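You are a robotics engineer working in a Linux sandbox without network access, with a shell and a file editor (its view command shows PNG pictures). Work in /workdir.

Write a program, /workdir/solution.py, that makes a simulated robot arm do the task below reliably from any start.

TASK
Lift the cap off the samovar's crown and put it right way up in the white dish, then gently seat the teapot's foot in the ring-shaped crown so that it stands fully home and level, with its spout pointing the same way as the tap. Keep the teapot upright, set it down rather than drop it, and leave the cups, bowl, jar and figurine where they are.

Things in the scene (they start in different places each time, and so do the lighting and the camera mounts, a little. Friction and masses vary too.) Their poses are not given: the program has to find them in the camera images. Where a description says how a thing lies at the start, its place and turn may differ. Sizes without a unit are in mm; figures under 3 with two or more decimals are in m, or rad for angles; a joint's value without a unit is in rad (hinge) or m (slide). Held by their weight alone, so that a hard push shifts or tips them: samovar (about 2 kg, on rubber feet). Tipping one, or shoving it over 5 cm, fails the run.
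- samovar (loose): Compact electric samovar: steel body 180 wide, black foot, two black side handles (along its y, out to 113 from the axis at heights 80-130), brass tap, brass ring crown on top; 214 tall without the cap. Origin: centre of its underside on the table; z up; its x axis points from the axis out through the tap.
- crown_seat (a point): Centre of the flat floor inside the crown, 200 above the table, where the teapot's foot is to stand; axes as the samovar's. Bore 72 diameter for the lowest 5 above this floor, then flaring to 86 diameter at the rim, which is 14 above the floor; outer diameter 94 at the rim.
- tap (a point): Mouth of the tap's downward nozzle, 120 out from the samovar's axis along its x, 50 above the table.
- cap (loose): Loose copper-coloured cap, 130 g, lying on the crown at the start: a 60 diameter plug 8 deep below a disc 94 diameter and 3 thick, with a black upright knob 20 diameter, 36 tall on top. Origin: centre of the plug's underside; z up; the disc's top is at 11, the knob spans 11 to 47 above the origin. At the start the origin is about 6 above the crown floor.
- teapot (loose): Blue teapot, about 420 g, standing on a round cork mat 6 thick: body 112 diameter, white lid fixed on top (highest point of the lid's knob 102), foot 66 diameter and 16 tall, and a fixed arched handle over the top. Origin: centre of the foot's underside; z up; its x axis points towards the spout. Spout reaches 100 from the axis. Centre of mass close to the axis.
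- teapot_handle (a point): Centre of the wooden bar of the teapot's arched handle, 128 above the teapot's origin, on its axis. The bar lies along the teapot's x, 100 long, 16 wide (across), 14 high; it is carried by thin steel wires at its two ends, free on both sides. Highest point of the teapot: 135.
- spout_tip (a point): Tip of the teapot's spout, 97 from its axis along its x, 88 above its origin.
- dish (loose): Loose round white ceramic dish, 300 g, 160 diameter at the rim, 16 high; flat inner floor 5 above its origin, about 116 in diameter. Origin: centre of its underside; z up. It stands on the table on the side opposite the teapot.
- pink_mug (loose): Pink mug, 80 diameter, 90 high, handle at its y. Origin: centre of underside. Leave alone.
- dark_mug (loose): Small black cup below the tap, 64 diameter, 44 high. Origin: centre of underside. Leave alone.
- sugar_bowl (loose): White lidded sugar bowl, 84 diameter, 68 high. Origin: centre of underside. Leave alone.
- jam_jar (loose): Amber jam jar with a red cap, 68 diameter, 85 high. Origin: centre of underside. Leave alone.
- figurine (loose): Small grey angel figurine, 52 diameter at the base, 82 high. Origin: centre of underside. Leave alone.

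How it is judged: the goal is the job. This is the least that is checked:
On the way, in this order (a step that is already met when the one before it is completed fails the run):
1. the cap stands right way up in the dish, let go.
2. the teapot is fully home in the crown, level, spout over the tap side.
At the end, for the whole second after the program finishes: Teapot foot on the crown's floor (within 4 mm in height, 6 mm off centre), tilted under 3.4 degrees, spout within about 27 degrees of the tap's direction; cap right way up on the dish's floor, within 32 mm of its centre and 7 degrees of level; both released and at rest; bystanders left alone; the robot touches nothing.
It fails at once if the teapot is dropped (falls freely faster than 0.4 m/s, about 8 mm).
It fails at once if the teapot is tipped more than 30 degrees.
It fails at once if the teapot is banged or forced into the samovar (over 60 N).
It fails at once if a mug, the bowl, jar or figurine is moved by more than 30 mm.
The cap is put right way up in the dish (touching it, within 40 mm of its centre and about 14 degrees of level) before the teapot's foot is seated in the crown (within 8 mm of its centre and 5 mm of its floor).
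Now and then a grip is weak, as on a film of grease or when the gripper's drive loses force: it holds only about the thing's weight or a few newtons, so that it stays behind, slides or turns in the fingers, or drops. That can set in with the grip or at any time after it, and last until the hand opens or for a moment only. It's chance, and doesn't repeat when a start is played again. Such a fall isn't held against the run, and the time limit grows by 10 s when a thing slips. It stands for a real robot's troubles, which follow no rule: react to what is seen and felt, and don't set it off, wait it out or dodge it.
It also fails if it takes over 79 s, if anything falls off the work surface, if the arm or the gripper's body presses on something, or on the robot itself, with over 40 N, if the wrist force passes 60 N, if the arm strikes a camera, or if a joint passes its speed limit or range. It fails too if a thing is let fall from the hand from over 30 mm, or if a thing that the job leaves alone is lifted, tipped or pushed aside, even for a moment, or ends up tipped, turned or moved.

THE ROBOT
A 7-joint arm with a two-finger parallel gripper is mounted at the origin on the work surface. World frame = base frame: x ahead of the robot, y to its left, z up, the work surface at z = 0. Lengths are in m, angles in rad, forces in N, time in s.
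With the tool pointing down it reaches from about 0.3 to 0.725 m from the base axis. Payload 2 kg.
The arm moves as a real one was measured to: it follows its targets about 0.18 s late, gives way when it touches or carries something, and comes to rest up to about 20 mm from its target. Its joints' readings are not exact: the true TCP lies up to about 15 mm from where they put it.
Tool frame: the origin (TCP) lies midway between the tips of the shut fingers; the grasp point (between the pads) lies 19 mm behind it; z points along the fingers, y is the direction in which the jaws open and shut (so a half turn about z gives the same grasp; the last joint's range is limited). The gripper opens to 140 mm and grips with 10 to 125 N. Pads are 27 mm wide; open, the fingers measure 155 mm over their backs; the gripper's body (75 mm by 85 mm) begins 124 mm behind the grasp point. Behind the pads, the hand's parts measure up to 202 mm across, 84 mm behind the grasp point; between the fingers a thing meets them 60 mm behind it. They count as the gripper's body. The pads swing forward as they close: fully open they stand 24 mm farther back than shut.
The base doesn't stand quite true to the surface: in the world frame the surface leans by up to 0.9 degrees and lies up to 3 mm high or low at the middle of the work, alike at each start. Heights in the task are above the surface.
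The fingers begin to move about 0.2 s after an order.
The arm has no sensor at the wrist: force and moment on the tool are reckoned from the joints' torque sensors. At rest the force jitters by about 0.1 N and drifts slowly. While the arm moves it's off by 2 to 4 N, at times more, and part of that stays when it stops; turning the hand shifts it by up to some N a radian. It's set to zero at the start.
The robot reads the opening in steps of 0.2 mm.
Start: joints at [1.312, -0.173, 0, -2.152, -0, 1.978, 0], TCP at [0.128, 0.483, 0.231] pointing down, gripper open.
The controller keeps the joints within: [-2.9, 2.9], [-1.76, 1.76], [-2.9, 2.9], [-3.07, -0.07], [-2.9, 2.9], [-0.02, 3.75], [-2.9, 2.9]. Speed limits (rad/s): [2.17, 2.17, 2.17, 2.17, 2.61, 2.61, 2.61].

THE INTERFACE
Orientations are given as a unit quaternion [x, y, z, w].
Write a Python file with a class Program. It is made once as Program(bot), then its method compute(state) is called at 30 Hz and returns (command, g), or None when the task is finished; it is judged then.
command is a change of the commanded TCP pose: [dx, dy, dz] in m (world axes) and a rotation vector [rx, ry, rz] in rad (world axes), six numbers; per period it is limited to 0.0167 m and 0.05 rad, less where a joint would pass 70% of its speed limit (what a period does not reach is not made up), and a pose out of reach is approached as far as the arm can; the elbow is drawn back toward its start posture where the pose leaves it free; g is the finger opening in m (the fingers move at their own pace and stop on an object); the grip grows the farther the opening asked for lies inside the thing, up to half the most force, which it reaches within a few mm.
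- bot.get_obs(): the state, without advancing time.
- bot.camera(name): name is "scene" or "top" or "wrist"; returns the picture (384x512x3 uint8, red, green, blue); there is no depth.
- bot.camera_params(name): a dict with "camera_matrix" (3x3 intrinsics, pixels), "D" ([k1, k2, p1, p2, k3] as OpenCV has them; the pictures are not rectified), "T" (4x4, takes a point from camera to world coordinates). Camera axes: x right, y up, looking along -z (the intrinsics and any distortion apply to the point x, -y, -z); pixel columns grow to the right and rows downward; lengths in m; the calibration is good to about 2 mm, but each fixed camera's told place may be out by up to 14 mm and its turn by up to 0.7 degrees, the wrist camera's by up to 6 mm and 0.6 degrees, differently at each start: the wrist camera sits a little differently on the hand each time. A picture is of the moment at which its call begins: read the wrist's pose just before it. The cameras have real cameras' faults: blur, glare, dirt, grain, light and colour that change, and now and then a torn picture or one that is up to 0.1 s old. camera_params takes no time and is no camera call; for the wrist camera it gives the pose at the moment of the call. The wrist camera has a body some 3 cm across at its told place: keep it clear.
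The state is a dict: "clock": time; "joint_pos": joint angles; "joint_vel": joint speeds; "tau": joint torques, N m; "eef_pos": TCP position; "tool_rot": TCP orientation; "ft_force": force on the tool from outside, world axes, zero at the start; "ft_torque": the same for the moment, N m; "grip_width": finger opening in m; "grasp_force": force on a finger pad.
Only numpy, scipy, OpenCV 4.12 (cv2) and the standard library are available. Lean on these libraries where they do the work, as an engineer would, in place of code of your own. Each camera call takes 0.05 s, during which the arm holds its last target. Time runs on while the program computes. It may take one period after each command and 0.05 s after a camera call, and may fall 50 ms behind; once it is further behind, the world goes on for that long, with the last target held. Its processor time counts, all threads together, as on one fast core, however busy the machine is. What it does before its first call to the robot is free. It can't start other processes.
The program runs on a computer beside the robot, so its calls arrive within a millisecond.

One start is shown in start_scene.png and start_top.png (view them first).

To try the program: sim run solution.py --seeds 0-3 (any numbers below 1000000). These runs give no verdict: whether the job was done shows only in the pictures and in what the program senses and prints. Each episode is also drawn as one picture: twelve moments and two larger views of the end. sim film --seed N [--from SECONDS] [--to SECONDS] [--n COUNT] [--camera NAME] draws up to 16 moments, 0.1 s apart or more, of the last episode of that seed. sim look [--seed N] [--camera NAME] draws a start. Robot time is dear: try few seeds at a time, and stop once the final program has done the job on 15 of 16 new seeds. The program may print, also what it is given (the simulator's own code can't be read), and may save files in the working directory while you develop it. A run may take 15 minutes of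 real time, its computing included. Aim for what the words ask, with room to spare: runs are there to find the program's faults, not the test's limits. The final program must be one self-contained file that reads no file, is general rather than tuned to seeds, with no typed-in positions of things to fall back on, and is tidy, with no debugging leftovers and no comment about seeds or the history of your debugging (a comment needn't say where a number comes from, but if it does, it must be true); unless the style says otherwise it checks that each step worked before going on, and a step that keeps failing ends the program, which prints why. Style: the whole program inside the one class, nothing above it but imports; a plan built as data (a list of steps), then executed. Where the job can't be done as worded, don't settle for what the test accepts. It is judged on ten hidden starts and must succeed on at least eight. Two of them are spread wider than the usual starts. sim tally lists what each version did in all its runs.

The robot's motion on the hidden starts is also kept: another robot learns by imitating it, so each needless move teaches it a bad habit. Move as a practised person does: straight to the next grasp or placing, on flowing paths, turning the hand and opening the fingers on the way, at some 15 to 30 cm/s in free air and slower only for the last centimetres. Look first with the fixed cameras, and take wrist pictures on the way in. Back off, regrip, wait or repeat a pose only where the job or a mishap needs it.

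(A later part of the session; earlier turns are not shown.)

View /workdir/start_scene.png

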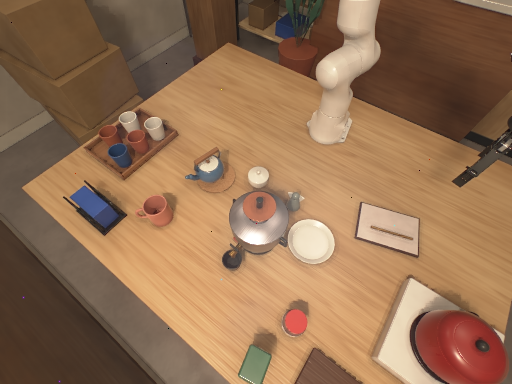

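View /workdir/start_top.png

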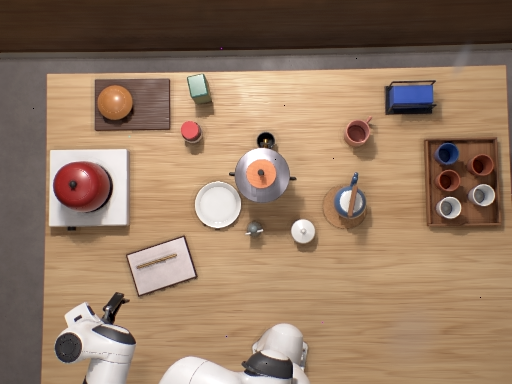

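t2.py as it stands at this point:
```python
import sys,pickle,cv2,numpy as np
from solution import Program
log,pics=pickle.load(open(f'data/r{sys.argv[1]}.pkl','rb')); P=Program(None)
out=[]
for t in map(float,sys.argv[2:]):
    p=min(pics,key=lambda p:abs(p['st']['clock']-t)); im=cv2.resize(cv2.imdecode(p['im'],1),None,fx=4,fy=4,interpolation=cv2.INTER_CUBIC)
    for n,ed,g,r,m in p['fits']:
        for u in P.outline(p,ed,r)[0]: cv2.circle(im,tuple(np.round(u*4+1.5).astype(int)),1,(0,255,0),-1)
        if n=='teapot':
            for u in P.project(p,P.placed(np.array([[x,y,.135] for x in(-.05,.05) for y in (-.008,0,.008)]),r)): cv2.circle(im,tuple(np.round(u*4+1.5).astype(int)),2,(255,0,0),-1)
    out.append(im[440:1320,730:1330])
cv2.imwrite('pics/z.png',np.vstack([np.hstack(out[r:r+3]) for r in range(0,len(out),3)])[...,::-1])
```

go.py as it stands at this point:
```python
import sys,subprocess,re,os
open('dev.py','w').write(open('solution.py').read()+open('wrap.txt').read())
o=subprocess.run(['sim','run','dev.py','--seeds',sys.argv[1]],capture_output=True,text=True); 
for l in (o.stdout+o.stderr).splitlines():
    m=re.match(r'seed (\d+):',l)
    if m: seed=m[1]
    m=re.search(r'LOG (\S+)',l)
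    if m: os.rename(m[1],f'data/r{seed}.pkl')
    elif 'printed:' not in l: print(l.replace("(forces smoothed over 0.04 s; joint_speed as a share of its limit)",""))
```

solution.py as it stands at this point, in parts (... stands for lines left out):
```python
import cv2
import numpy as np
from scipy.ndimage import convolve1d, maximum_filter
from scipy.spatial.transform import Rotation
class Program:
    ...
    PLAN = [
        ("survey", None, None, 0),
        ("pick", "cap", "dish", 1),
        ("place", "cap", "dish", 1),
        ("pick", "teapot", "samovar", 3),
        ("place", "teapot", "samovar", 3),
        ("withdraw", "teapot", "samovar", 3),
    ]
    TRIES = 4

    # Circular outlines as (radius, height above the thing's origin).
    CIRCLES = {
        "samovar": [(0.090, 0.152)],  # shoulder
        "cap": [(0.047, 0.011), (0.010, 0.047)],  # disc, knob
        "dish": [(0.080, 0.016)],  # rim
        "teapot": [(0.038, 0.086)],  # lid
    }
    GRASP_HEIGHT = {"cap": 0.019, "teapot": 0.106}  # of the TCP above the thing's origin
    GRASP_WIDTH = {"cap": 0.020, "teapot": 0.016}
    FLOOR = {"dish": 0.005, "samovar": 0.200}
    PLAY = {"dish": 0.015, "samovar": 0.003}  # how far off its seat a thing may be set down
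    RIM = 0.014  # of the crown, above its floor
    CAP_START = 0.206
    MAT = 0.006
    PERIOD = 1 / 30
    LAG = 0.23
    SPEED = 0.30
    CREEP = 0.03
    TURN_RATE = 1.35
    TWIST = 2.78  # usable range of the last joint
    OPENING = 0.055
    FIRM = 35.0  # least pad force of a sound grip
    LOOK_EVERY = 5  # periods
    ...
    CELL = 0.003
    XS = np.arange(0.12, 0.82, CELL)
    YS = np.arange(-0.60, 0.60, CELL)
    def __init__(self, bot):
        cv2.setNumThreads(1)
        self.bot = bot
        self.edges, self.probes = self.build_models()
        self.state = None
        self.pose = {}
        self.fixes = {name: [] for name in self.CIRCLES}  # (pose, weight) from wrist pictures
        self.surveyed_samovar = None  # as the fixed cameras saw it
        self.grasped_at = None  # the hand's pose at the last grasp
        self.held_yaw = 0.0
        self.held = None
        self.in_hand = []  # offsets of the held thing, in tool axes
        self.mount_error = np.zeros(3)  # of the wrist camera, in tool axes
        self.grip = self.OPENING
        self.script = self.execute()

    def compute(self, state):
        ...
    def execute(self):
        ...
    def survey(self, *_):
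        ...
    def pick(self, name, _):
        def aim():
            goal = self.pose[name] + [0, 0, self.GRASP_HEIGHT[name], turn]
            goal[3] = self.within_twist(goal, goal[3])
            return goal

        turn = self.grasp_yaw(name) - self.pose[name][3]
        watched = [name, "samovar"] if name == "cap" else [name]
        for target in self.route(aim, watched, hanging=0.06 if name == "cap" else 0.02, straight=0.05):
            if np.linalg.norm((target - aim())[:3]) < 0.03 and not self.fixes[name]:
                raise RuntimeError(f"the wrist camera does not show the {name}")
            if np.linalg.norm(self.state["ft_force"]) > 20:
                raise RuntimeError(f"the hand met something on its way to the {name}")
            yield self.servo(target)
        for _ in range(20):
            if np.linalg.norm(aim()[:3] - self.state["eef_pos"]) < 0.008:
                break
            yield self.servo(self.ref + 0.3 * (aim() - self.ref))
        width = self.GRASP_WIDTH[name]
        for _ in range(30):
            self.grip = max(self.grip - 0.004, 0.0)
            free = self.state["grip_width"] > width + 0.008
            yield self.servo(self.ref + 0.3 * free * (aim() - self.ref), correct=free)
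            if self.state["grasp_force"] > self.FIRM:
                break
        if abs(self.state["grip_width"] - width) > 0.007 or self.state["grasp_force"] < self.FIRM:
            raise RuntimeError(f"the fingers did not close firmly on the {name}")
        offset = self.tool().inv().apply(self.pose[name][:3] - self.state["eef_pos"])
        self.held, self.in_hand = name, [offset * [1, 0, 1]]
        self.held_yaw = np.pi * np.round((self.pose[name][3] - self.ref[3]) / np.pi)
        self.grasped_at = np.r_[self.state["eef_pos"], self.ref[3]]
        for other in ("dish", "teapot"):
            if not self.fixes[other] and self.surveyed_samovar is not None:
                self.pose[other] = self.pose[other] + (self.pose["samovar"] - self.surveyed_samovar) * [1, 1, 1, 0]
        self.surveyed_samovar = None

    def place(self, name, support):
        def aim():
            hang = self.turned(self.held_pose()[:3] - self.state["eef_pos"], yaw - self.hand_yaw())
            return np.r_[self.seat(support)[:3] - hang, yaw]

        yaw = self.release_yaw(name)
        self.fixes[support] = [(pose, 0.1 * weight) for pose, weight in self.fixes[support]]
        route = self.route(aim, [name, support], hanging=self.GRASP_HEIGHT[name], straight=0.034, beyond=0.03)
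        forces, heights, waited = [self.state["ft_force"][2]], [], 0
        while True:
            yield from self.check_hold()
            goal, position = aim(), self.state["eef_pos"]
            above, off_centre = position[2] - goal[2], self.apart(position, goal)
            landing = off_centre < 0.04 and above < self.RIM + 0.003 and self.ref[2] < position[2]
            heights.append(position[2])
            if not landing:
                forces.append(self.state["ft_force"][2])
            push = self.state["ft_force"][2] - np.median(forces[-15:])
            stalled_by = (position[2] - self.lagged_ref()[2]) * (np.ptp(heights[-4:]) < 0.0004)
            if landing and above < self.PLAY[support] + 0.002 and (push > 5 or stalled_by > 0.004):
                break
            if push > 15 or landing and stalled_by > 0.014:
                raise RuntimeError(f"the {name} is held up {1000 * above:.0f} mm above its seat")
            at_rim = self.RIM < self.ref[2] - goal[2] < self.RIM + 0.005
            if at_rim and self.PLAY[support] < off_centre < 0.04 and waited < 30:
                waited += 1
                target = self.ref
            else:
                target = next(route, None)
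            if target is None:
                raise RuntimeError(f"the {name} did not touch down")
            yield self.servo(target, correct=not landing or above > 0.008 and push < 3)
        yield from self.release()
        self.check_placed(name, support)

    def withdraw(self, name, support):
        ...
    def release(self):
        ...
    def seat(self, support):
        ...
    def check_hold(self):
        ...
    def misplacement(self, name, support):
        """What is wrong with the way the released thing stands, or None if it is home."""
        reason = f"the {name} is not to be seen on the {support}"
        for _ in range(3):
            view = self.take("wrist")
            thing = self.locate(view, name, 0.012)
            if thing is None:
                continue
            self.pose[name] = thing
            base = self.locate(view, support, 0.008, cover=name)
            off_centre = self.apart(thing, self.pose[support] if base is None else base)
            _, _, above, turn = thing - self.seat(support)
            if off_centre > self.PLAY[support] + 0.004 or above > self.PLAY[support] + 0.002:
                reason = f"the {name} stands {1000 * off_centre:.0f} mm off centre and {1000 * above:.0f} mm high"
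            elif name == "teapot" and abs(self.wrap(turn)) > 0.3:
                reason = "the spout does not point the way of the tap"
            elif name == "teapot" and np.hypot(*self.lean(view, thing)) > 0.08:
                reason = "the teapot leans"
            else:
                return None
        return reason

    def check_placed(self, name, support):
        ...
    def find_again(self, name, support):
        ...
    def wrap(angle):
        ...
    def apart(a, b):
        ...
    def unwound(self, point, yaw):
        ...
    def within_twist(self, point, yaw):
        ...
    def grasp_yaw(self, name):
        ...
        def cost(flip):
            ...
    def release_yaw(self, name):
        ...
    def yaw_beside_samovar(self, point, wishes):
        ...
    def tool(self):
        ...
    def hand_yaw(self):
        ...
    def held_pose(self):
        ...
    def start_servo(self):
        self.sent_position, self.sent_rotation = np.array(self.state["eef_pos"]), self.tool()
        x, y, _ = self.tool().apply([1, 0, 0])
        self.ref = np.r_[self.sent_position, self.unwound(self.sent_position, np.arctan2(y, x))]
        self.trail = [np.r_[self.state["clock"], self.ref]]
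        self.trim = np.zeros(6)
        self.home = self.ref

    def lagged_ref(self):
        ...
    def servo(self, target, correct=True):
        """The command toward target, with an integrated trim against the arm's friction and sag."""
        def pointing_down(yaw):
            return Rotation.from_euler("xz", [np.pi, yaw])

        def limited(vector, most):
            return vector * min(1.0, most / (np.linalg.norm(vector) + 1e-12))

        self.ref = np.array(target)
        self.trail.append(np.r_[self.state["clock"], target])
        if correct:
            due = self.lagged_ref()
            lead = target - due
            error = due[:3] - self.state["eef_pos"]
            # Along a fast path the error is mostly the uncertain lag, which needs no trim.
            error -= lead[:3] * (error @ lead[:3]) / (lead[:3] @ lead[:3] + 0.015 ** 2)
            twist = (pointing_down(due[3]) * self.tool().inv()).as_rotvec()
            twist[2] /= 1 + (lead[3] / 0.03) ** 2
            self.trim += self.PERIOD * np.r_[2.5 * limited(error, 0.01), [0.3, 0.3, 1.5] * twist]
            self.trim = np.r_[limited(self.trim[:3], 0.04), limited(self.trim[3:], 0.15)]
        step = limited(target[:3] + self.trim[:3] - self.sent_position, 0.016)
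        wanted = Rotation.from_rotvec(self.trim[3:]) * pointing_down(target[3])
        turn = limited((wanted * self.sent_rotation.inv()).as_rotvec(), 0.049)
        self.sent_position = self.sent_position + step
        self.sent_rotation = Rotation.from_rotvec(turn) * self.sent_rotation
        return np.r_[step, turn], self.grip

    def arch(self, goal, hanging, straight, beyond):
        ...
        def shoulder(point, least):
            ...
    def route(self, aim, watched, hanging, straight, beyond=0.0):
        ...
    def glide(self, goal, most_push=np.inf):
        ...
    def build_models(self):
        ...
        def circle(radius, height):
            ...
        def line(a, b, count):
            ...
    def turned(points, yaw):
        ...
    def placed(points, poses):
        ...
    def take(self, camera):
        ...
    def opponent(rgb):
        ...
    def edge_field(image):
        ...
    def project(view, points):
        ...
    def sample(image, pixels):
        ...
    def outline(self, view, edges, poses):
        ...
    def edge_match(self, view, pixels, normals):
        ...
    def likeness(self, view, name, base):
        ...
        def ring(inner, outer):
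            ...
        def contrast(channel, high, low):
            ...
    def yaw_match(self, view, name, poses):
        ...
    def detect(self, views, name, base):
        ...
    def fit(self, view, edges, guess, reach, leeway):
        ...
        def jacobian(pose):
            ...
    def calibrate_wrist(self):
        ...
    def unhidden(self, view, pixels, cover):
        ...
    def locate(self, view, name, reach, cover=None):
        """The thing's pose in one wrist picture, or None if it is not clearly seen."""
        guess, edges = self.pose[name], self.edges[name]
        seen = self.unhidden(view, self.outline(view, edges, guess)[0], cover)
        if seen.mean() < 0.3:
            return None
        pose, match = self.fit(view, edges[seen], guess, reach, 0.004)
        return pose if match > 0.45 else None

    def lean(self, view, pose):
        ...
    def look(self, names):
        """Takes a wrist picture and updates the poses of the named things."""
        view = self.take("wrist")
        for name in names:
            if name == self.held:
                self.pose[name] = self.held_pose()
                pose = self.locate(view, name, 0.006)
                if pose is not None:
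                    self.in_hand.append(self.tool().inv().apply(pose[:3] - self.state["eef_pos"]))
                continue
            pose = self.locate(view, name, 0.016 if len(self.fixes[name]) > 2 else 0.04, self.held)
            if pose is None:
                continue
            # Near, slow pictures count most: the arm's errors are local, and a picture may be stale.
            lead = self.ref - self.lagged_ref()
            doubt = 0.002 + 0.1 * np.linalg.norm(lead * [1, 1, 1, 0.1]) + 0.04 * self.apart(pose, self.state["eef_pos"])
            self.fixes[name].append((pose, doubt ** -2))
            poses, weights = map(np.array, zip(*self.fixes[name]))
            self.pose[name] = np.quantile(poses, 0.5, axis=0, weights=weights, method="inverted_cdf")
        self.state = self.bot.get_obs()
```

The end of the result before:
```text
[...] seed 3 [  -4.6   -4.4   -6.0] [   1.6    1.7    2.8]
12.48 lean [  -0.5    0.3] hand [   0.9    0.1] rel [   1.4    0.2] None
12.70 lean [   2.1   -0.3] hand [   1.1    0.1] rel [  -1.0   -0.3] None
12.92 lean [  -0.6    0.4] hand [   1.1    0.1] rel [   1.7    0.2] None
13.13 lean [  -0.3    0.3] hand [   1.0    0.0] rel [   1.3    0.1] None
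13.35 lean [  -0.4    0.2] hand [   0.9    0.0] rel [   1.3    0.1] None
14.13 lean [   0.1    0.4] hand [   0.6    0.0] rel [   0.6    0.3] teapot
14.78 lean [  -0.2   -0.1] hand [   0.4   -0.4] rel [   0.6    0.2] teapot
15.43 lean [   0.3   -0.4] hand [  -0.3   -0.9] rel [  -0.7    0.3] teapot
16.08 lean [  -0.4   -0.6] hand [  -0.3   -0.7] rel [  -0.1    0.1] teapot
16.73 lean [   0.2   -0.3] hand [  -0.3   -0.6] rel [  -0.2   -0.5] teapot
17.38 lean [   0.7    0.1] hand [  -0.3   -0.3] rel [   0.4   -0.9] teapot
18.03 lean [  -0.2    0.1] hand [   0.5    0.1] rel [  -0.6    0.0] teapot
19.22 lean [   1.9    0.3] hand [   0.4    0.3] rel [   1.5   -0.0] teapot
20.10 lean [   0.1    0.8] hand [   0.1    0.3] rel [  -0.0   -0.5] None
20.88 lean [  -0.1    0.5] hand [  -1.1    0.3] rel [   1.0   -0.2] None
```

```bash
cd /workdir; python3 t2.py 0 14.0 14.78 19.48 19.92 20.33 21.12; python3 an.py 0 l 19.85 20.5 1
```

View /workdir/pics/z.png

```text
19.85 place          [ 553.4   60.2  316.0] err [   3.0    0.4    0.5] tilt [  -0.5   -0.8] F [   4.8   -7.7   -4.2] g 0 13.8 61N q7 0.28
19.88 place          [ 553.3   60.3  314.9] err [   2.9    0.4    0.4] tilt [  -0.5   -0.8] F [   4.8   -7.0   -4.4] g 0 13.8 61N q7 0.28
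19.97 place          [ 552.9   60.8  312.5] err [   2.5    1.0   -0.8] tilt [  -0.6   -0.7] F [   4.5   -6.7   -3.3] g 0 13.8 61N q7 0.28
20.00 place          [ 552.9   60.9  311.6] err [   2.6    1.1   -1.0] tilt [  -0.6   -0.7] F [   5.1   -6.4   -3.2] g 0 13.8 61N q7 0.28
20.03 place/release/ [ 553.0   60.9  311.1] err [   2.7    1.1   -0.5] tilt [  -0.6   -0.7] F [   3.6   -6.6    2.4] g 55 13.8 62N q7 0.28
20.07 place/release/ [ 553.1   61.0  311.3] err [   2.8    1.2    0.7] tilt [  -0.6   -0.7] F [   4.9   -5.9   -2.6] g 55 13.8 61N q7 0.28
20.10 place/release/ [ 553.2   61.1  311.2] err [   2.8    1.2    1.5] tilt [  -0.6   -0.7] F [   3.9   -5.8    1.3] g 55 13.8 62N q7 0.28
20.13 place/release/ [ 553.2   61.1  311.2] err [   2.9    1.2    2.2] tilt [  -0.5   -0.7] F [   4.2   -5.8   -0.8] g 55 13.8 61N q7 0.28
20.17 place/release/ [ 553.2   61.1  311.2] err [   2.8    1.2    2.6] tilt [  -0.5   -0.7] F [   4.3   -5.8   -0.4] g 55 13.8 61N q7 0.28
20.20 place/release/ [ 553.2   61.1  311.2] err [   2.8    1.2    3.0] tilt [  -0.5   -0.7] F [   4.3   -5.8   -0.9] g 55 13.8 61N q7 0.28
20.23 place/release/ [ 553.2   61.1  311.2] err [   2.8    1.2    3.9] tilt [  -0.5   -0.7] F [   4.2   -6.0   -0.8] g 55 13.8 61N q7 0.28
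20.27 place/release/ [ 553.3   61.1  311.1] err [   2.8    1.2    3.3] tilt [  -0.5   -0.7] F [   5.1   -6.3   -0.7] g 55 19.7 0N q7 0.28
20.30 place/release/ [ 553.8   61.1  311.3] err [   3.3    1.3    3.1] tilt [  -0.5   -0.7] F [   4.9   -6.4    0.5] g 55 27.9 0N q7 0.28
20.33 withdraw/glide [ 554.3   61.2  311.6] err [   3.9    1.4    3.2] tilt [  -0.3   -0.7] F [   5.4   -6.8    0.3] g 55 36.2 0N q7 0.28
20.42 withdraw/glide [ 555.2   61.3  312.4] err [   4.7    1.5    3.6] tilt [  -0.1   -0.7] F [   5.6   -8.1   -0.4] g 55 54.3 0N q7 0.28
20.45 withdraw/glide [ 555.3   61.3  312.7] err [   4.8    1.5    3.8] tilt [  -0.1   -0.7] F [   5.8   -8.1   -1.0] g 55 54.8 0N q7 0.28
20.48 withdraw/glide [ 555.3   61.3  312.9] err [   4.9    1.5    4.0] tilt [  -0.1   -0.7] F [   6.6   -8.1   -1.1] g 55 55.0 0N q7 0.28
```

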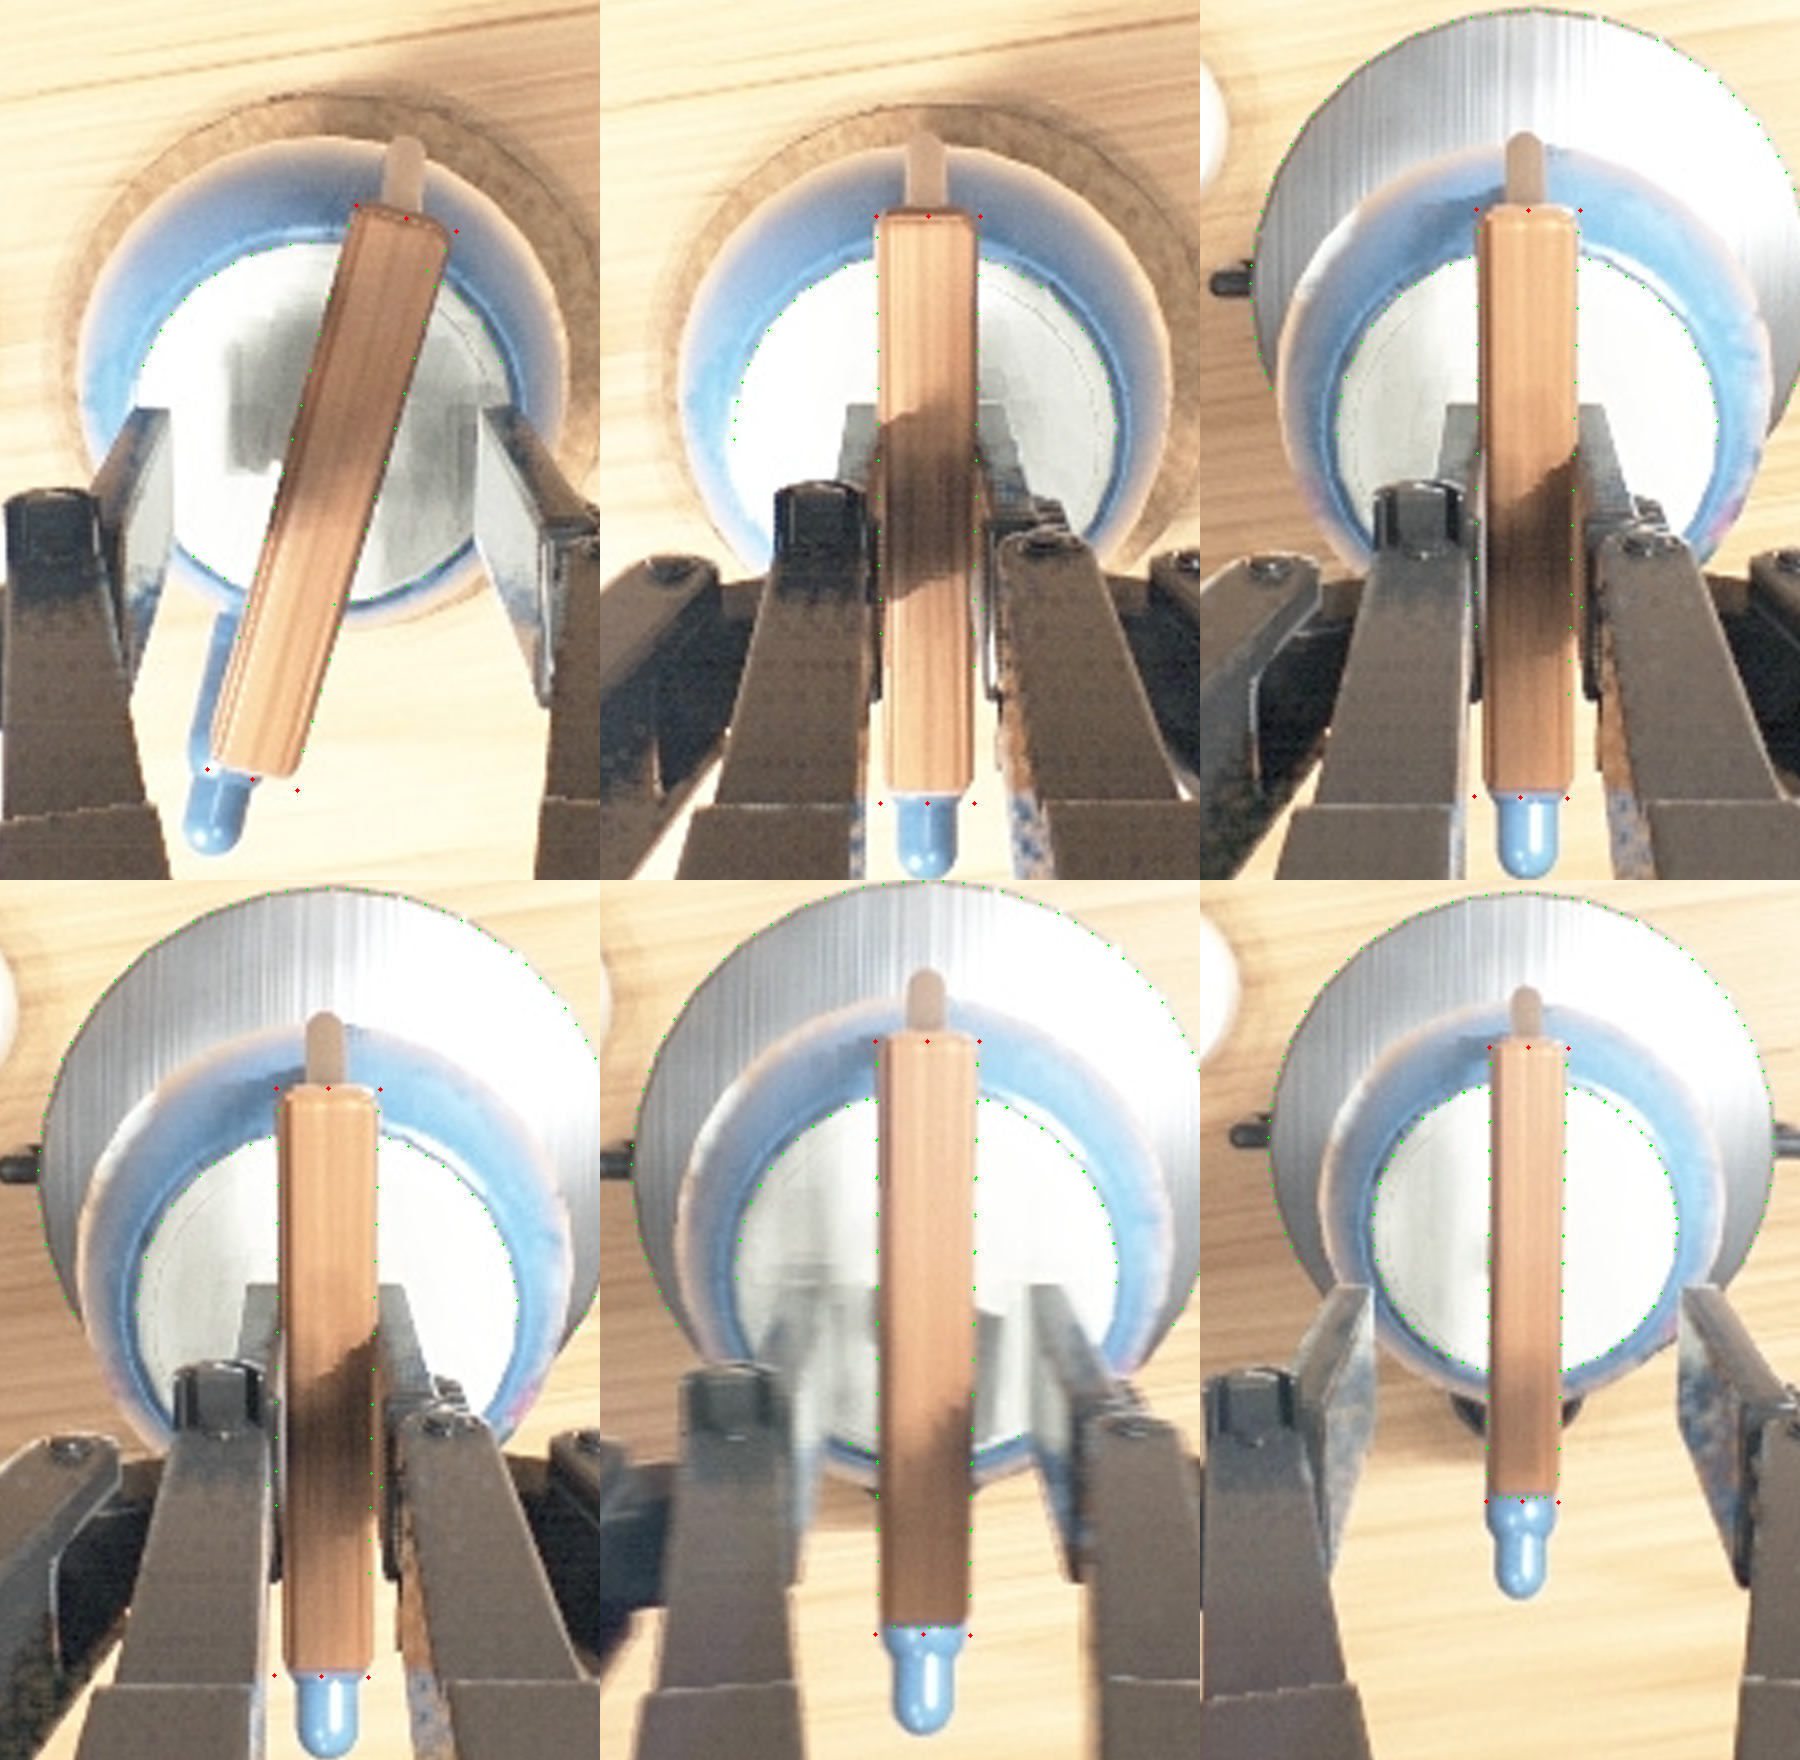

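```bash
cd /workdir; cat > ed.py <<'E'
s=open('solution.py').read()
def rep(a,b):
    global s
    assert s.count(a)==1,a
    s=s.replace(a,b); open('solution.py','w').write(s)
def between(a,b,new):
    global s
    i=s.index(a); j=s.index(b,i); s=s[:i]+new+s[j:]; open('solution.py','w').write(s)
E
python3 - <<'E'
from ed import *
rep('(0.038, 0.086)','(0.038, 0.088)')
rep('np.linalg.norm(self.state["ft_force"]) > 20','np.linalg.norm(self.state["ft_force"] * [0.4, 0.4, 1]) > 15')
rep('''            if push > 15 or landing and stalled_by > 0.014:
''','''            if landing and above < 0.008 and off_centre < self.PLAY[support] and stalled_by > 0.012:
                break
            if push > 15 or landing and stalled_by > 0.014:
                yield from self.glide(np.r_[self.ref[:2], position[2] + 0.02, self.ref[3]])
''')
rep('or above > self.PLAY[support] + 0.002:','or above > self.PLAY[support] + 0.004:')
rep('thing)) > 0.08','thing)) > 0.055')
rep('''        self.trim = np.zeros(6)
''','''        self.trim, self.nudge = np.zeros(6), np.zeros(6)
''')
rep('''limited(self.trim[3:], 0.15)]
        step = limited(target[:3] + self.trim[:3] - self.sent_position, 0.016)
        wanted = Rotation.from_rotvec(self.trim[3:])''','''limited(self.trim[3:], 0.15)]
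            self.nudge += 0.5 * (0.5 * np.r_[limited(error, 0.01), twist] - self.nudge)
        offset = self.trim + self.nudge
        step = limited(target[:3] + offset[:3] - self.sent_position, 0.016)
        wanted = Rotation.from_rotvec(offset[3:])''')
rep("with an integrated trim against the arm's friction and sag.","with PI feedback (nudge, trim) against the arm's friction and sag.")
rep('''        return pose if match > 0.45 else None
''','''        if match < 0.45:
            return None
        if name == "samovar" and self.table is not None:
            # Its shiny shoulder gives a good line of sight but a poor range, so the known height decides.
            sight = pose[:3] + [0, 0, self.CIRCLES[name][0][1]] - view["T"][:3, 3]
            pose[:3] += sight * (self.table - pose[2]) / sight[2]
        return pose
''')
between('''        for other in ("dish", "teapot"):''','    def place(','''        if self.table is None:
            self.anchor()

    def anchor(self):
        """Ties the survey to the cap as seen from close by, while it still lies on the crown."""
        self.table = self.pose["cap"][2] - self.CAP_START
        samovar = np.r_[self.pose["samovar" if self.fixes["samovar"] else "cap"][:2], self.table, self.surveyed_samovar[3]]
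        self.pose["samovar"], self.fixes["samovar"] = samovar, [(samovar, 0.005 ** -2)]
        for name in ("dish", "teapot"):
            self.pose[name] = self.pose[name] + samovar - self.surveyed_samovar

''')
rep('''        self.grasped_at = None''','''        self.table = None  # height of the surface under the samovar
        self.grasped_at = None''')
rep('0.016 if len(self.fixes[name]) > 2 else 0.04, self.held)','0.016 if known else 0.04, self.held)')
rep('''            pose = self.locate(view, name, 0.016 if''','''            known = len(self.fixes[name]) > 2 or name == "samovar" and self.table is not None
            pose = self.locate(view, name, 0.016 if''')
E
python3 go.py 4-9; python3 an.py 5 l 0 99 6 | cut -c1-150
```

```text
seed 4: ran (20.82 s, 0.23 s of it while the program computed)
  peaks : {'wrist_N': 5.93, 'joint_speed': 0.38}
    9.1 release cap [1.6 1.5 0. ] in hand [-1.6  0.  21. ] [-1.5  0.1 20.7] minF 54
    18.3 release teapot [ 1.5  1.4 -1.4] in hand [-1.000e-01  0.000e+00  1.065e+02] [  1.5  -0.5 107.3] minF 61
    18.6 lean [ 1.6 -0.5] off [-1.8  0.6 -0.6 -0.2] [array([ -1.4,   0.2, 198.9])]
    19.4 lean [ 1.3 -0.2] off [-1.3 -1.  -2.2 -0.6] [array([-1.200e+00,  1.000e-01,  1.977e+02])]
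    Done: the cap is in the dish and the teapot is seated in the crown.
seed 5: ran (21.41 s, 0.24 s of it while the program computed)
  peaks : {'wrist_N': 6.67, 'joint_speed': 0.38}
    8.8 release cap [ 0.3 -0.4  1.2] in hand [-3.3  0.  20.1] [-3.   0.3 18.6] minF 54
    18.9 release teapot [2.4 0.9 2.5] in hand [  0.3   0.  107.3] [  1.5  -0.2 102.5] minF 61
    19.2 lean [0.8 0.4] off [-0.9  0.9  0.7  0.7] [array([ -1.5,   0.6, 202. ])]
    20.0 lean [1.3 0.1] off [-0.8 -0.7 -2.6  1. ] [array([ -1.2,   0.7, 200.1])]
    Done: the cap is in the dish and the teapot is seated in the crown.
seed 6: ran (22.11 s, 0.28 s of it while the program computed)
  peaks : {'wrist_N': 6.92, 'joint_speed': 0.42}
    9.0 release cap [2.6 2.5 0.9] in hand [-0.1 -0.  20.5] [ 0.2 -0.  20.5] minF 53
    19.6 release teapot [-0.9  0.4  2.3] in hand [  2.3   0.  106.8] [  2.4   0.7 102.6] minF 61
    19.9 lean [-0.6  0.7] off [-1.9  1.1  2.2  0.1] [array([ -1.5,   0.6, 202. ])]
    20.7 lean [1.5 0.7] off [-1.8 -0.5  4.8 -0.1] [array([ -2.3,   0.7, 200. ])]
    Done: the cap is in the dish and the teapot is seated in the crown.
seed 7: ran (21.34 s, 0.24 s of it while the program computed)
  peaks : {'wrist_N': 5.6, 'joint_speed': 0.39}
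    8.8 release cap [ 0.9 -0.6  0.8] in hand [-2.2  0.  20.1] [-2.   0.4 18.6] minF 54
    18.8 release teapot [ 3.1  0.7 -0.9] in hand [-1.000e-01  0.000e+00  1.059e+02] [ 1.500e+00 -1.000e-01  1.081e+02] minF 61
    19.1 lean [ 3.2 -0.4] off [-2.4  0.3 -0.6 -0.3] [array([-1.900e+00, -1.000e-01,  1.982e+02])]
    19.1 lean [ 1.5 -0.1] off [-2.4  0.4 -0.5 -0.1] [array([ -1.9,  -0. , 198.5])]
    19.9 lean [0.5 0.1] off [-1.3 -1.  -2.2 -0.6] [array([ -1.3,   0. , 196.6])]
    Done: the cap is in the dish and the teapot is seated in the crown.
seed 8: ran (20.63 s, 0.17 s of it while the program computed)
  peaks : {'wrist_N': 5.87, 'joint_speed': 0.28}
    9.0 release cap [0.4 0.3 1.2] in hand [-2.5 -0.  19.3] [-2.3  0.2 18.8] minF 54
    18.1 release teapot [ 0.8 -0.4 -3. ] in hand [ -0.2   0.  106.2] [  1.5  -0.4 107.7] minF 61
    18.4 lean [1.6 0.7] off [ 0.2 -0.5 -1.  -0.5] [array([ 1.000e-01, -6.000e-01,  1.982e+02])]
    19.3 lean [1.2 0.6] off [-0.2 -1.8 -1.5 -0.5] [array([ -0.3,  -1. , 198.3])]
    Done: the cap is in the dish and the teapot is seated in the crown.
seed 9: ran (20.22 s, 0.17 s of it while the program computed)
  peaks : {'wrist_N': 5.1, 'joint_speed': 0.32}
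    8.7 release cap [ 0.6 -0.3  0.4] in hand [-2.3 -0.  19.2] [-1.9 -0.2 23.7] minF 11
    17.8 release teapot [ 1.  -0.1  1.1] in hand [ -1.5   0.  106.1] [ -0.5   0.7 103.5] minF 61
    18.1 lean [1.1 0.8] off [-1.3  0.6 -0.4  0.1] [array([-1.80e+00,  2.00e-01,  2.01e+02])]
    18.9 lean [1.8 0.8] off [-1.5 -0.7  2.8 -0.2] [array([ -1.4,   0.3, 200.4])]
    Done: the cap is in the dish and the teapot is seated in the crown.
seed 4 drawn, picture: /workdir/pics/film_25_4.png
seed 5 drawn, picture: /workdir/pics/film_25_5.png
seed 6 drawn, picture: /workdir/pics/film_25_6.png
seed 7 drawn, picture: /workdir/pics/film_25_7.png
seed 8 drawn, picture: /workdir/pics/film_25_8.png
seed 9 drawn, picture: /workdir/pics/film_25_9.png
6 run
 0.29 survey         [ 127.7  482.5  229.6] err [   0.0    0.0    0.0] tilt [  -0.0   -0.2] F [  -0.0   -0.2    0.0] g 55 140.0 0N q7 0.00
 0.54 pick           [ 127.7  482.5  229.5] err [  -0.0   -0.0   -0.0] tilt [  -0.0   -0.2] F [  -0.1    0.2   -0.2] g 55 140.0 0N q7 -0.00
 0.74 pick           [ 127.7  482.5  229.6] err [   0.0    0.0   -1.8] tilt [  -0.0   -0.2] F [  -0.2   -0.4   -0.8] g 55 92.7 0N q7 0.00
 0.94 pick           [ 129.2  483.1  239.0] err [  -0.0    2.4   -9.4] tilt [   0.0    0.1] F [   0.1   -1.0   -2.6] g 55 55.0 0N q7 0.00
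 1.14 pick           [ 143.9  464.3  267.1] err [  -3.4    6.2   -7.5] tilt [  -0.3    0.0] F [  -0.2    1.6   -0.4] g 55 55.0 0N q7 -0.01
 1.34 pick           [ 183.3  424.6  296.0] err [   0.9   10.1    5.8] tilt [  -0.2    0.2] F [  -0.3   -0.1    0.4] g 55 55.0 0N q7 -0.05
 1.54 pick           [ 223.6  373.9  303.1] err [   4.0    5.7    4.7] tilt [  -0.2    0.2] F [   0.4   -1.7    0.4] g 55 55.0 0N q7 -0.10
 1.74 pick           [ 258.1  322.4  301.0] err [   1.0    0.8   -2.3] tilt [  -0.2    0.0] F [   0.2    0.3    0.8] g 55 55.0 0N q7 -0.15
 1.94 pick           [ 294.5  274.5  305.6] err [  -0.1   -0.4   -0.9] tilt [  -0.1    0.3] F [   0.0    0.2    0.3] g 55 55.0 0N q7 -0.22
 2.14 pick           [ 331.7  227.2  307.4] err [  -0.5   -1.0   -1.0] tilt [   0.0    0.5] F [   1.5    0.2   -0.8] g 55 55.0 0N q7 -0.29
 2.34 pick           [ 363.2  178.1  305.4] err [  -6.6   -3.3   -4.1] tilt [  -0.1    0.6] F [   1.2   -0.4    0.3] g 55 55.0 0N q7 -0.36
 2.54 pick           [ 397.1  133.4  310.7] err [ -10.3   -1.2    0.8] tilt [   0.1    1.3] F [   0.2   -0.7   -0.4] g 55 55.0 0N q7 -0.44
 2.79 pick           [ 446.3   77.3  310.5] err [  -8.0    1.1    1.2] tilt [   0.3    0.4] F [   2.2   -1.3    1.8] g 55 55.0 0N q7 -0.54
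 3.04 pick           [ 487.4   29.9  305.8] err [  -7.4    3.7   -2.3] tilt [   0.0   -0.2] F [   0.8   -0.8    0.5] g 55 55.0 0N q7 -0.63
 3.29 pick           [ 525.4  -16.5  307.1] err [  -9.1    6.5    1.0] tilt [   0.2    0.3] F [   0.8   -0.9    1.3] g 55 55.0 0N q7 -0.73
 3.59 pick           [ 565.0  -62.4  295.8] err [  -5.9    5.8    0.5] tilt [   0.0    0.2] F [   1.4   -0.9    1.4] g 55 55.0 0N q7 -0.82
 3.84 pick           [ 584.9  -84.8  270.3] err [  -1.6    2.4   -0.5] tilt [  -0.4   -0.5] F [   1.5   -1.6    1.6] g 55 55.0 0N q7 -0.86
 4.09 pick           [ 592.3  -89.0  249.2] err [   4.4   -1.1    3.6] tilt [  -0.5   -0.8] F [   3.0   -0.9    1.2] g 55 55.0 0N q7 -0.86
 4.34 pick           [ 591.2  -86.1  233.4] err [   3.1    1.2    2.0] tilt [  -0.5   -0.6] F [   3.2   -0.6    2.4] g 55 55.0 0N q7 -0.86
 4.59 pick           [ 590.4  -86.2  225.5] err [   2.3    0.5   -0.2] tilt [  -0.6   -0.4] F [   3.7   -2.6    2.2] g 51 55.0 0N q7 -0.86
 4.79 pick           [ 590.8  -84.9  225.0] err [   2.8    1.3   -0.3] tilt [  -0.5   -0.1] F [   4.3   -2.4    1.1] g 27 55.0 0N q7 -0.86
 4.99 pick           [ 590.4  -83.5  225.6] err [   2.4    2.6    0.3] tilt [  -0.4    0.2] F [   2.5   -1.7    1.2] g 3 31.7 0N q7 -0.86
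 5.19 place          [ 589.9  -83.3  227.1] err [   1.9    2.8    1.7] tilt [  -0.2    0.5] F [   2.8   -0.4    0.8] g 0 17.0 62N q7 -0.86
 5.44 place          [ 589.3  -83.4  226.7] err [   1.3    2.6    0.7] tilt [  -0.3    0.5] F [   3.8   -0.9    0.9] g 0 17.0 62N q7 -0.86
 5.74 place          [ 589.1  -86.1  232.7] err [   1.9    0.3   -6.2] tilt [   0.2    0.3] F [   4.4   -0.6   -1.9] g 0 17.0 62N q7 -0.86
 5.99 place          [ 573.1  -97.5  257.6] err [   3.2   -1.0   -3.5] tilt [   0.1    0.1] F [   4.6    0.5   -0.6] g 0 17.0 62N q7 -0.87
 6.24 place          [ 531.8 -126.5  272.2] err [   8.6   -2.9    5.0] tilt [  -0.1    0.0] F [   4.0   -0.1   -1.8] g 0 17.0 62N q7 -0.92
 6.49 place          [ 475.3 -151.6  255.9] err [   1.8    0.7    2.6] tilt [  -1.0    0.4] F [   4.2   -0.4   -0.2] g 0 17.0 62N q7 -0.99
 6.74 place          [ 438.1 -170.1  218.3] err [   1.9    3.8    3.1] tilt [  -0.4    0.4] F [   1.9   -1.3    0.8] g 0 17.0 62N q7 -1.05
 7.04 place          [ 417.5 -177.6  156.1] err [  -3.6    5.1   -0.6] tilt [   0.1    0.5] F [   2.2   -1.1    0.8] g 0 17.0 62N q7 -1.12
 7.29 place          [ 414.9 -182.0  106.5] err [  -4.9    2.2    1.8] tilt [  -0.1   -0.3] F [   1.5   -0.4   -1.9] g 0 17.0 62N q7 -1.15
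 7.54 place          [ 417.3 -185.2   71.3] err [  -2.5   -0.9    1.8] tilt [  -0.4   -0.2] F [   1.8   -0.5   -0.8] g 0 17.0 62N q7 -1.19
 7.79 place          [ 418.4 -184.4   52.5] err [  -1.7   -0.6    2.6] tilt [  -0.4   -0.3] F [   0.8   -0.2   -0.4] g 0 17.0 62N q7 -1.21
 8.04 place          [ 419.1 -182.9   42.3] err [  -1.5    0.3    3.5] tilt [  -0.3   -0.2] F [   2.5   -0.4    0.1] g 0 17.0 62N q7 -1.22
 8.34 place          [ 420.1 -182.8   33.4] err [  -0.8   -0.5    1.5] tilt [  -0.4   -0.2] F [   2.2   -0.6    0.9] g 0 17.0 62N q7 -1.22
 8.59 place          [ 420.6 -181.9   27.1] err [  -0.4   -0.0    0.9] tilt [  -0.3   -0.2] F [   3.2    0.1   -0.1] g 0 17.0 62N q7 -1.22
 8.84 place/release/ [ 421.5 -182.0   23.5] err [   0.6   -0.3    3.4] tilt [  -0.2   -0.2] F [   0.8   -1.2    4.2] g 55 17.0 63N q7 -1.23
 9.04 place/release/ [ 421.7 -182.0   23.4] err [   0.7   -0.4    5.2] tilt [  -0.1   -0.2] F [   1.2   -1.1    1.4] g 55 22.8 0N q7 -1.23
 9.29 pick           [ 421.7 -181.8   23.3] err [   0.7   -0.1    2.0] tilt [  -0.2   -0.2] F [   2.2   -0.9    2.3] g 55 55.0 0N q7 -1.23
 9.49 pick           [ 421.7 -181.8   23.3] err [   0.7   -0.2    0.9] tilt [  -0.2   -0.2] F [   2.1   -1.2    2.6] g 55 55.0 0N q7 -1.23
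 9.69 pick           [ 423.4 -181.7   29.8] err [   2.3   -0.1   -8.0] tilt [   0.1   -0.1] F [   2.9   -0.9   -2.0] g 55 55.0 0N q7 -1.23
 9.89 pick           [ 425.0 -178.9   68.4] err [   4.0    2.7  -10.9] tilt [   0.0    0.5] F [   0.7   -0.2   -2.0] g 55 55.0 0N q7 -1.23
10.09 pick           [ 425.7 -178.3  132.4] err [   4.6    2.7   -5.2] tilt [   0.4    0.6] F [   3.2   -1.1   -0.7] g 55 55.0 0N q7 -1.29
10.29 pick           [ 422.5 -165.9  193.0] err [   0.1    1.3   -1.0] tilt [   0.7    0.7] F [   2.6   -2.8    0.0] g 55 55.0 0N q7 -1.41
10.49 pick           [ 425.6 -128.0  234.2] err [  -0.8   -1.8   -0.1] tilt [   0.5    0.1] F [   0.5   -0.1   -0.2] g 55 55.0 0N q7 -1.47
10.69 pick           [ 433.1  -71.6  252.7] err [   1.5   -0.4   -3.2] tilt [   0.4   -0.6] F [   2.0   -1.8    0.4] g 55 55.0 0N q7 -1.51
10.89 pick           [ 437.9  -12.6  261.3] err [   0.7   -0.1   -4.7] tilt [   0.3   -0.4] F [   0.6   -3.2   -0.3] g 55 55.0 0N q7 -1.56
11.09 pick           [ 440.1   45.5  270.1] err [  -2.9   -1.6    0.3] tilt [   0.8   -0.4] F [  -0.2   -1.2   -0.1] g 55 55.0 0N q7 -1.60
11.39 pick           [ 443.4  121.1  269.8] err [  -7.0   -2.9    2.0] tilt [   0.7   -0.6] F [  -1.7   -2.2    0.6] g 55 55.0 0N q7 -1.65
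11.64 pick           [ 451.3  173.8  258.6] err [  -4.5   -6.8   -1.2] tilt [  -0.0   -0.5] F [  -2.1   -4.2    1.8] g 55 55.0 0N q7 -1.70
11.89 pick           [ 457.2  231.3  241.7] err [  -4.0   -5.1    1.4] tilt [  -0.1    0.1] F [  -0.9   -1.8    1.1] g 55 55.0 0N q7 -1.75
12.14 pick           [ 460.9  273.3  207.1] err [  -4.2   -4.4    4.7] tilt [  -0.3    0.3] F [  -1.9   -2.5    0.7] g 55 55.0 0N q7 -1.81
12.39 pick           [ 467.8  290.9  167.2] err [  -0.2   -3.9    4.1] tilt [  -0.7    0.1] F [   0.1   -4.5    0.4] g 55 55.0 0N q7 -1.86
12.69 pick           [ 469.6  299.9  137.9] err [   2.2    1.7    3.2] tilt [  -0.8    0.2] F [  -0.4   -3.6    1.4] g 55 55.0 0N q7 -1.87
12.94 pick           [ 466.4  298.6  123.5] err [   0.2   -0.6    3.7] tilt [  -0.7    0.1] F [   0.3   -3.4    1.3] g 55 55.0 0N q7 -1.88
13.19 pick           [ 466.1  298.4  116.3] err [   0.2   -1.1    3.2] tilt [  -0.6    0.2] F [  -0.5   -3.9    0.1] g 55 55.0 0N q7 -1.88
13.39 pick           [ 466.1  299.5  113.9] err [   0.5   -0.4    1.8] tilt [  -0.6    0.1] F [  -0.2   -5.1    0.1] g 31 55.0 0N q7 -1.88
13.59 pick           [ 466.1  299.6  113.3] err [   0.6   -0.4    1.4] tilt [  -0.6    0.1] F [  -0.5   -4.5   -0.1] g 7 35.6 0N q7 -1.88
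13.79 place          [ 466.4  299.5  113.2] err [   1.0   -0.5    1.3] tilt [  -0.5    0.1] F [   0.5   -3.4   -2.6] g 0 14.2 61N q7 -1.88
14.04 place          [ 466.5  299.4  113.1] err [   1.1   -0.6    1.2] tilt [  -0.4   -0.0] F [  -0.9   -5.0    5.1] g 0 14.2 62N q7 -1.88
14.29 place          [ 466.5  299.6  113.3] err [   1.1   -0.4   -5.0] tilt [  -0.4   -0.0] F [   0.2   -3.9   -2.1] g 0 14.2 61N q7 -1.88
14.54 place          [ 466.8  298.0  125.3] err [   1.1   -1.1  -22.3] tilt [  -0.4   -0.3] F [  -1.9   -2.9   -7.2] g 0 14.2 61N q7 -1.88
14.84 place          [ 471.6  289.5  188.5] err [   3.6   -2.2  -12.2] tilt [   0.1   -0.6] F [  -0.9   -1.9   -4.9] g 0 14.2 61N q7 -1.83
15.09 place          [ 473.4  276.0  239.5] err [   0.2    0.1   -6.3] tilt [   0.2   -0.6] F [  -2.3   -1.4   -6.9] g 0 14.2 61N q7 -1.65
15.34 place          [ 481.3  252.3  276.6] err [  -0.1    2.2   -8.4] tilt [   0.1   -0.6] F [   0.5   -1.5   -5.1] g 0 14.2 61N q7 -1.44
15.59 place          [ 493.7  218.3  307.3] err [   1.2    3.1   -8.4] tilt [   0.1   -0.5] F [  -0.5   -0.2   -4.4] g 0 14.2 61N q7 -1.25
15.84 place          [ 504.6  180.3  332.0] err [  -0.9    5.8   -5.4] tilt [   0.1   -0.4] F [   0.1    0.9   -5.1] g 0 14.2 61N q7 -1.07
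16.14 place          [ 519.0  129.7  349.1] err [  -0.9    0.9   -2.3] tilt [   0.2   -0.2] F [   0.5   -0.9   -4.6] g 0 14.2 61N q7 -0.85
16.39 place          [ 529.8   85.4  358.0] err [  -3.9    0.4    0.1] tilt [   0.4   -0.0] F [   2.0   -0.3   -3.4] g 0 14.2 61N q7 -0.67
16.64 place          [ 545.2   40.6  359.4] err [  -3.0    2.8   -0.4] tilt [   0.4   -0.1] F [   3.6   -0.2   -2.5] g 0 14.2 61N q7 -0.50
16.89 place          [ 560.8   -5.7  356.4] err [  -2.1    3.6   -1.9] tilt [   0.3   -0.4] F [   3.8   -0.5   -4.2] g 0 14.2 61N q7 -0.33
17.14 place          [ 574.0  -49.1  353.2] err [  -3.4    4.2    0.3] tilt [   0.3   -0.5] F [   4.1   -1.8   -3.6] g 0 14.2 61N q7 -0.16
17.44 place          [ 581.6  -80.7  339.7] err [  -5.4    2.6   -0.6] tilt [  -0.7   -0.4] F [   3.8   -3.0   -4.2] g 0 14.2 61N q7 -0.02
17.64 place          [ 586.9  -86.9  329.7] err [  -2.5    3.2    1.9] tilt [  -0.8   -0.4] F [   3.5   -1.6   -4.5] g 0 14.2 61N q7 0.02
17.89 place          [ 592.6  -90.4  322.2] err [   2.5    0.3    3.4] tilt [  -0.6   -0.5] F [   5.3   -2.9   -5.1] g 0 14.2 61N q7 0.04
18.09 place          [ 592.1  -90.5  316.7] err [   2.1    0.1    0.7] tilt [  -0.7   -0.4] F [   4.8   -4.5   -4.8] g 0 14.2 61N q7 0.04
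18.39 place          [ 592.6  -89.7  310.7] err [   3.0    0.9   -1.1] tilt [  -0.7   -0.3] F [   3.8   -1.8   -3.2] g 0 14.2 61N q7 0.04
18.64 place          [ 591.6  -89.7  306.6] err [   2.2    0.6   -0.2] tilt [  -0.7   -0.2] F [   3.9   -2.3   -3.0] g 0 14.2 61N q7 0.04
18.89 place          [ 591.2  -89.3  305.2] err [   1.9    0.9    3.7] tilt [  -0.4   -0.1] F [   4.5   -2.7    0.2] g 0 14.2 61N q7 0.04
19.09 place/release/ [ 590.7  -89.3  305.1] err [   1.6    0.9    7.7] tilt [  -0.2   -0.0] F [   4.2   -3.3   -1.4] g 55 14.2 61N q7 0.04
19.34 withdraw/glide [ 591.1  -88.3  309.1] err [   2.1    1.8    6.6] tilt [   0.2    0.0] F [   5.2   -2.5   -0.6] g 55 55.0 0N q7 0.05
19.54 withdraw/glide [ 591.2  -87.8  310.8] err [   2.2    2.3    7.3] tilt [   0.3    0.0] F [   6.3   -3.7    0.1] g 55 55.0 0N q7 0.05
19.74 withdraw/glide [ 591.1  -88.7  322.9] err [   2.1    1.5   -0.6] tilt [   0.5    0.1] F [   6.2   -2.2   -0.5] g 55 55.0 0N q7 0.05
19.94 withdraw/glide [ 587.0  -88.9  360.1] err [  -2.0    1.2    2.1] tilt [   0.7    0.1] F [   5.3   -3.0    0.2] g 55 55.0 0N q7 0.05
```

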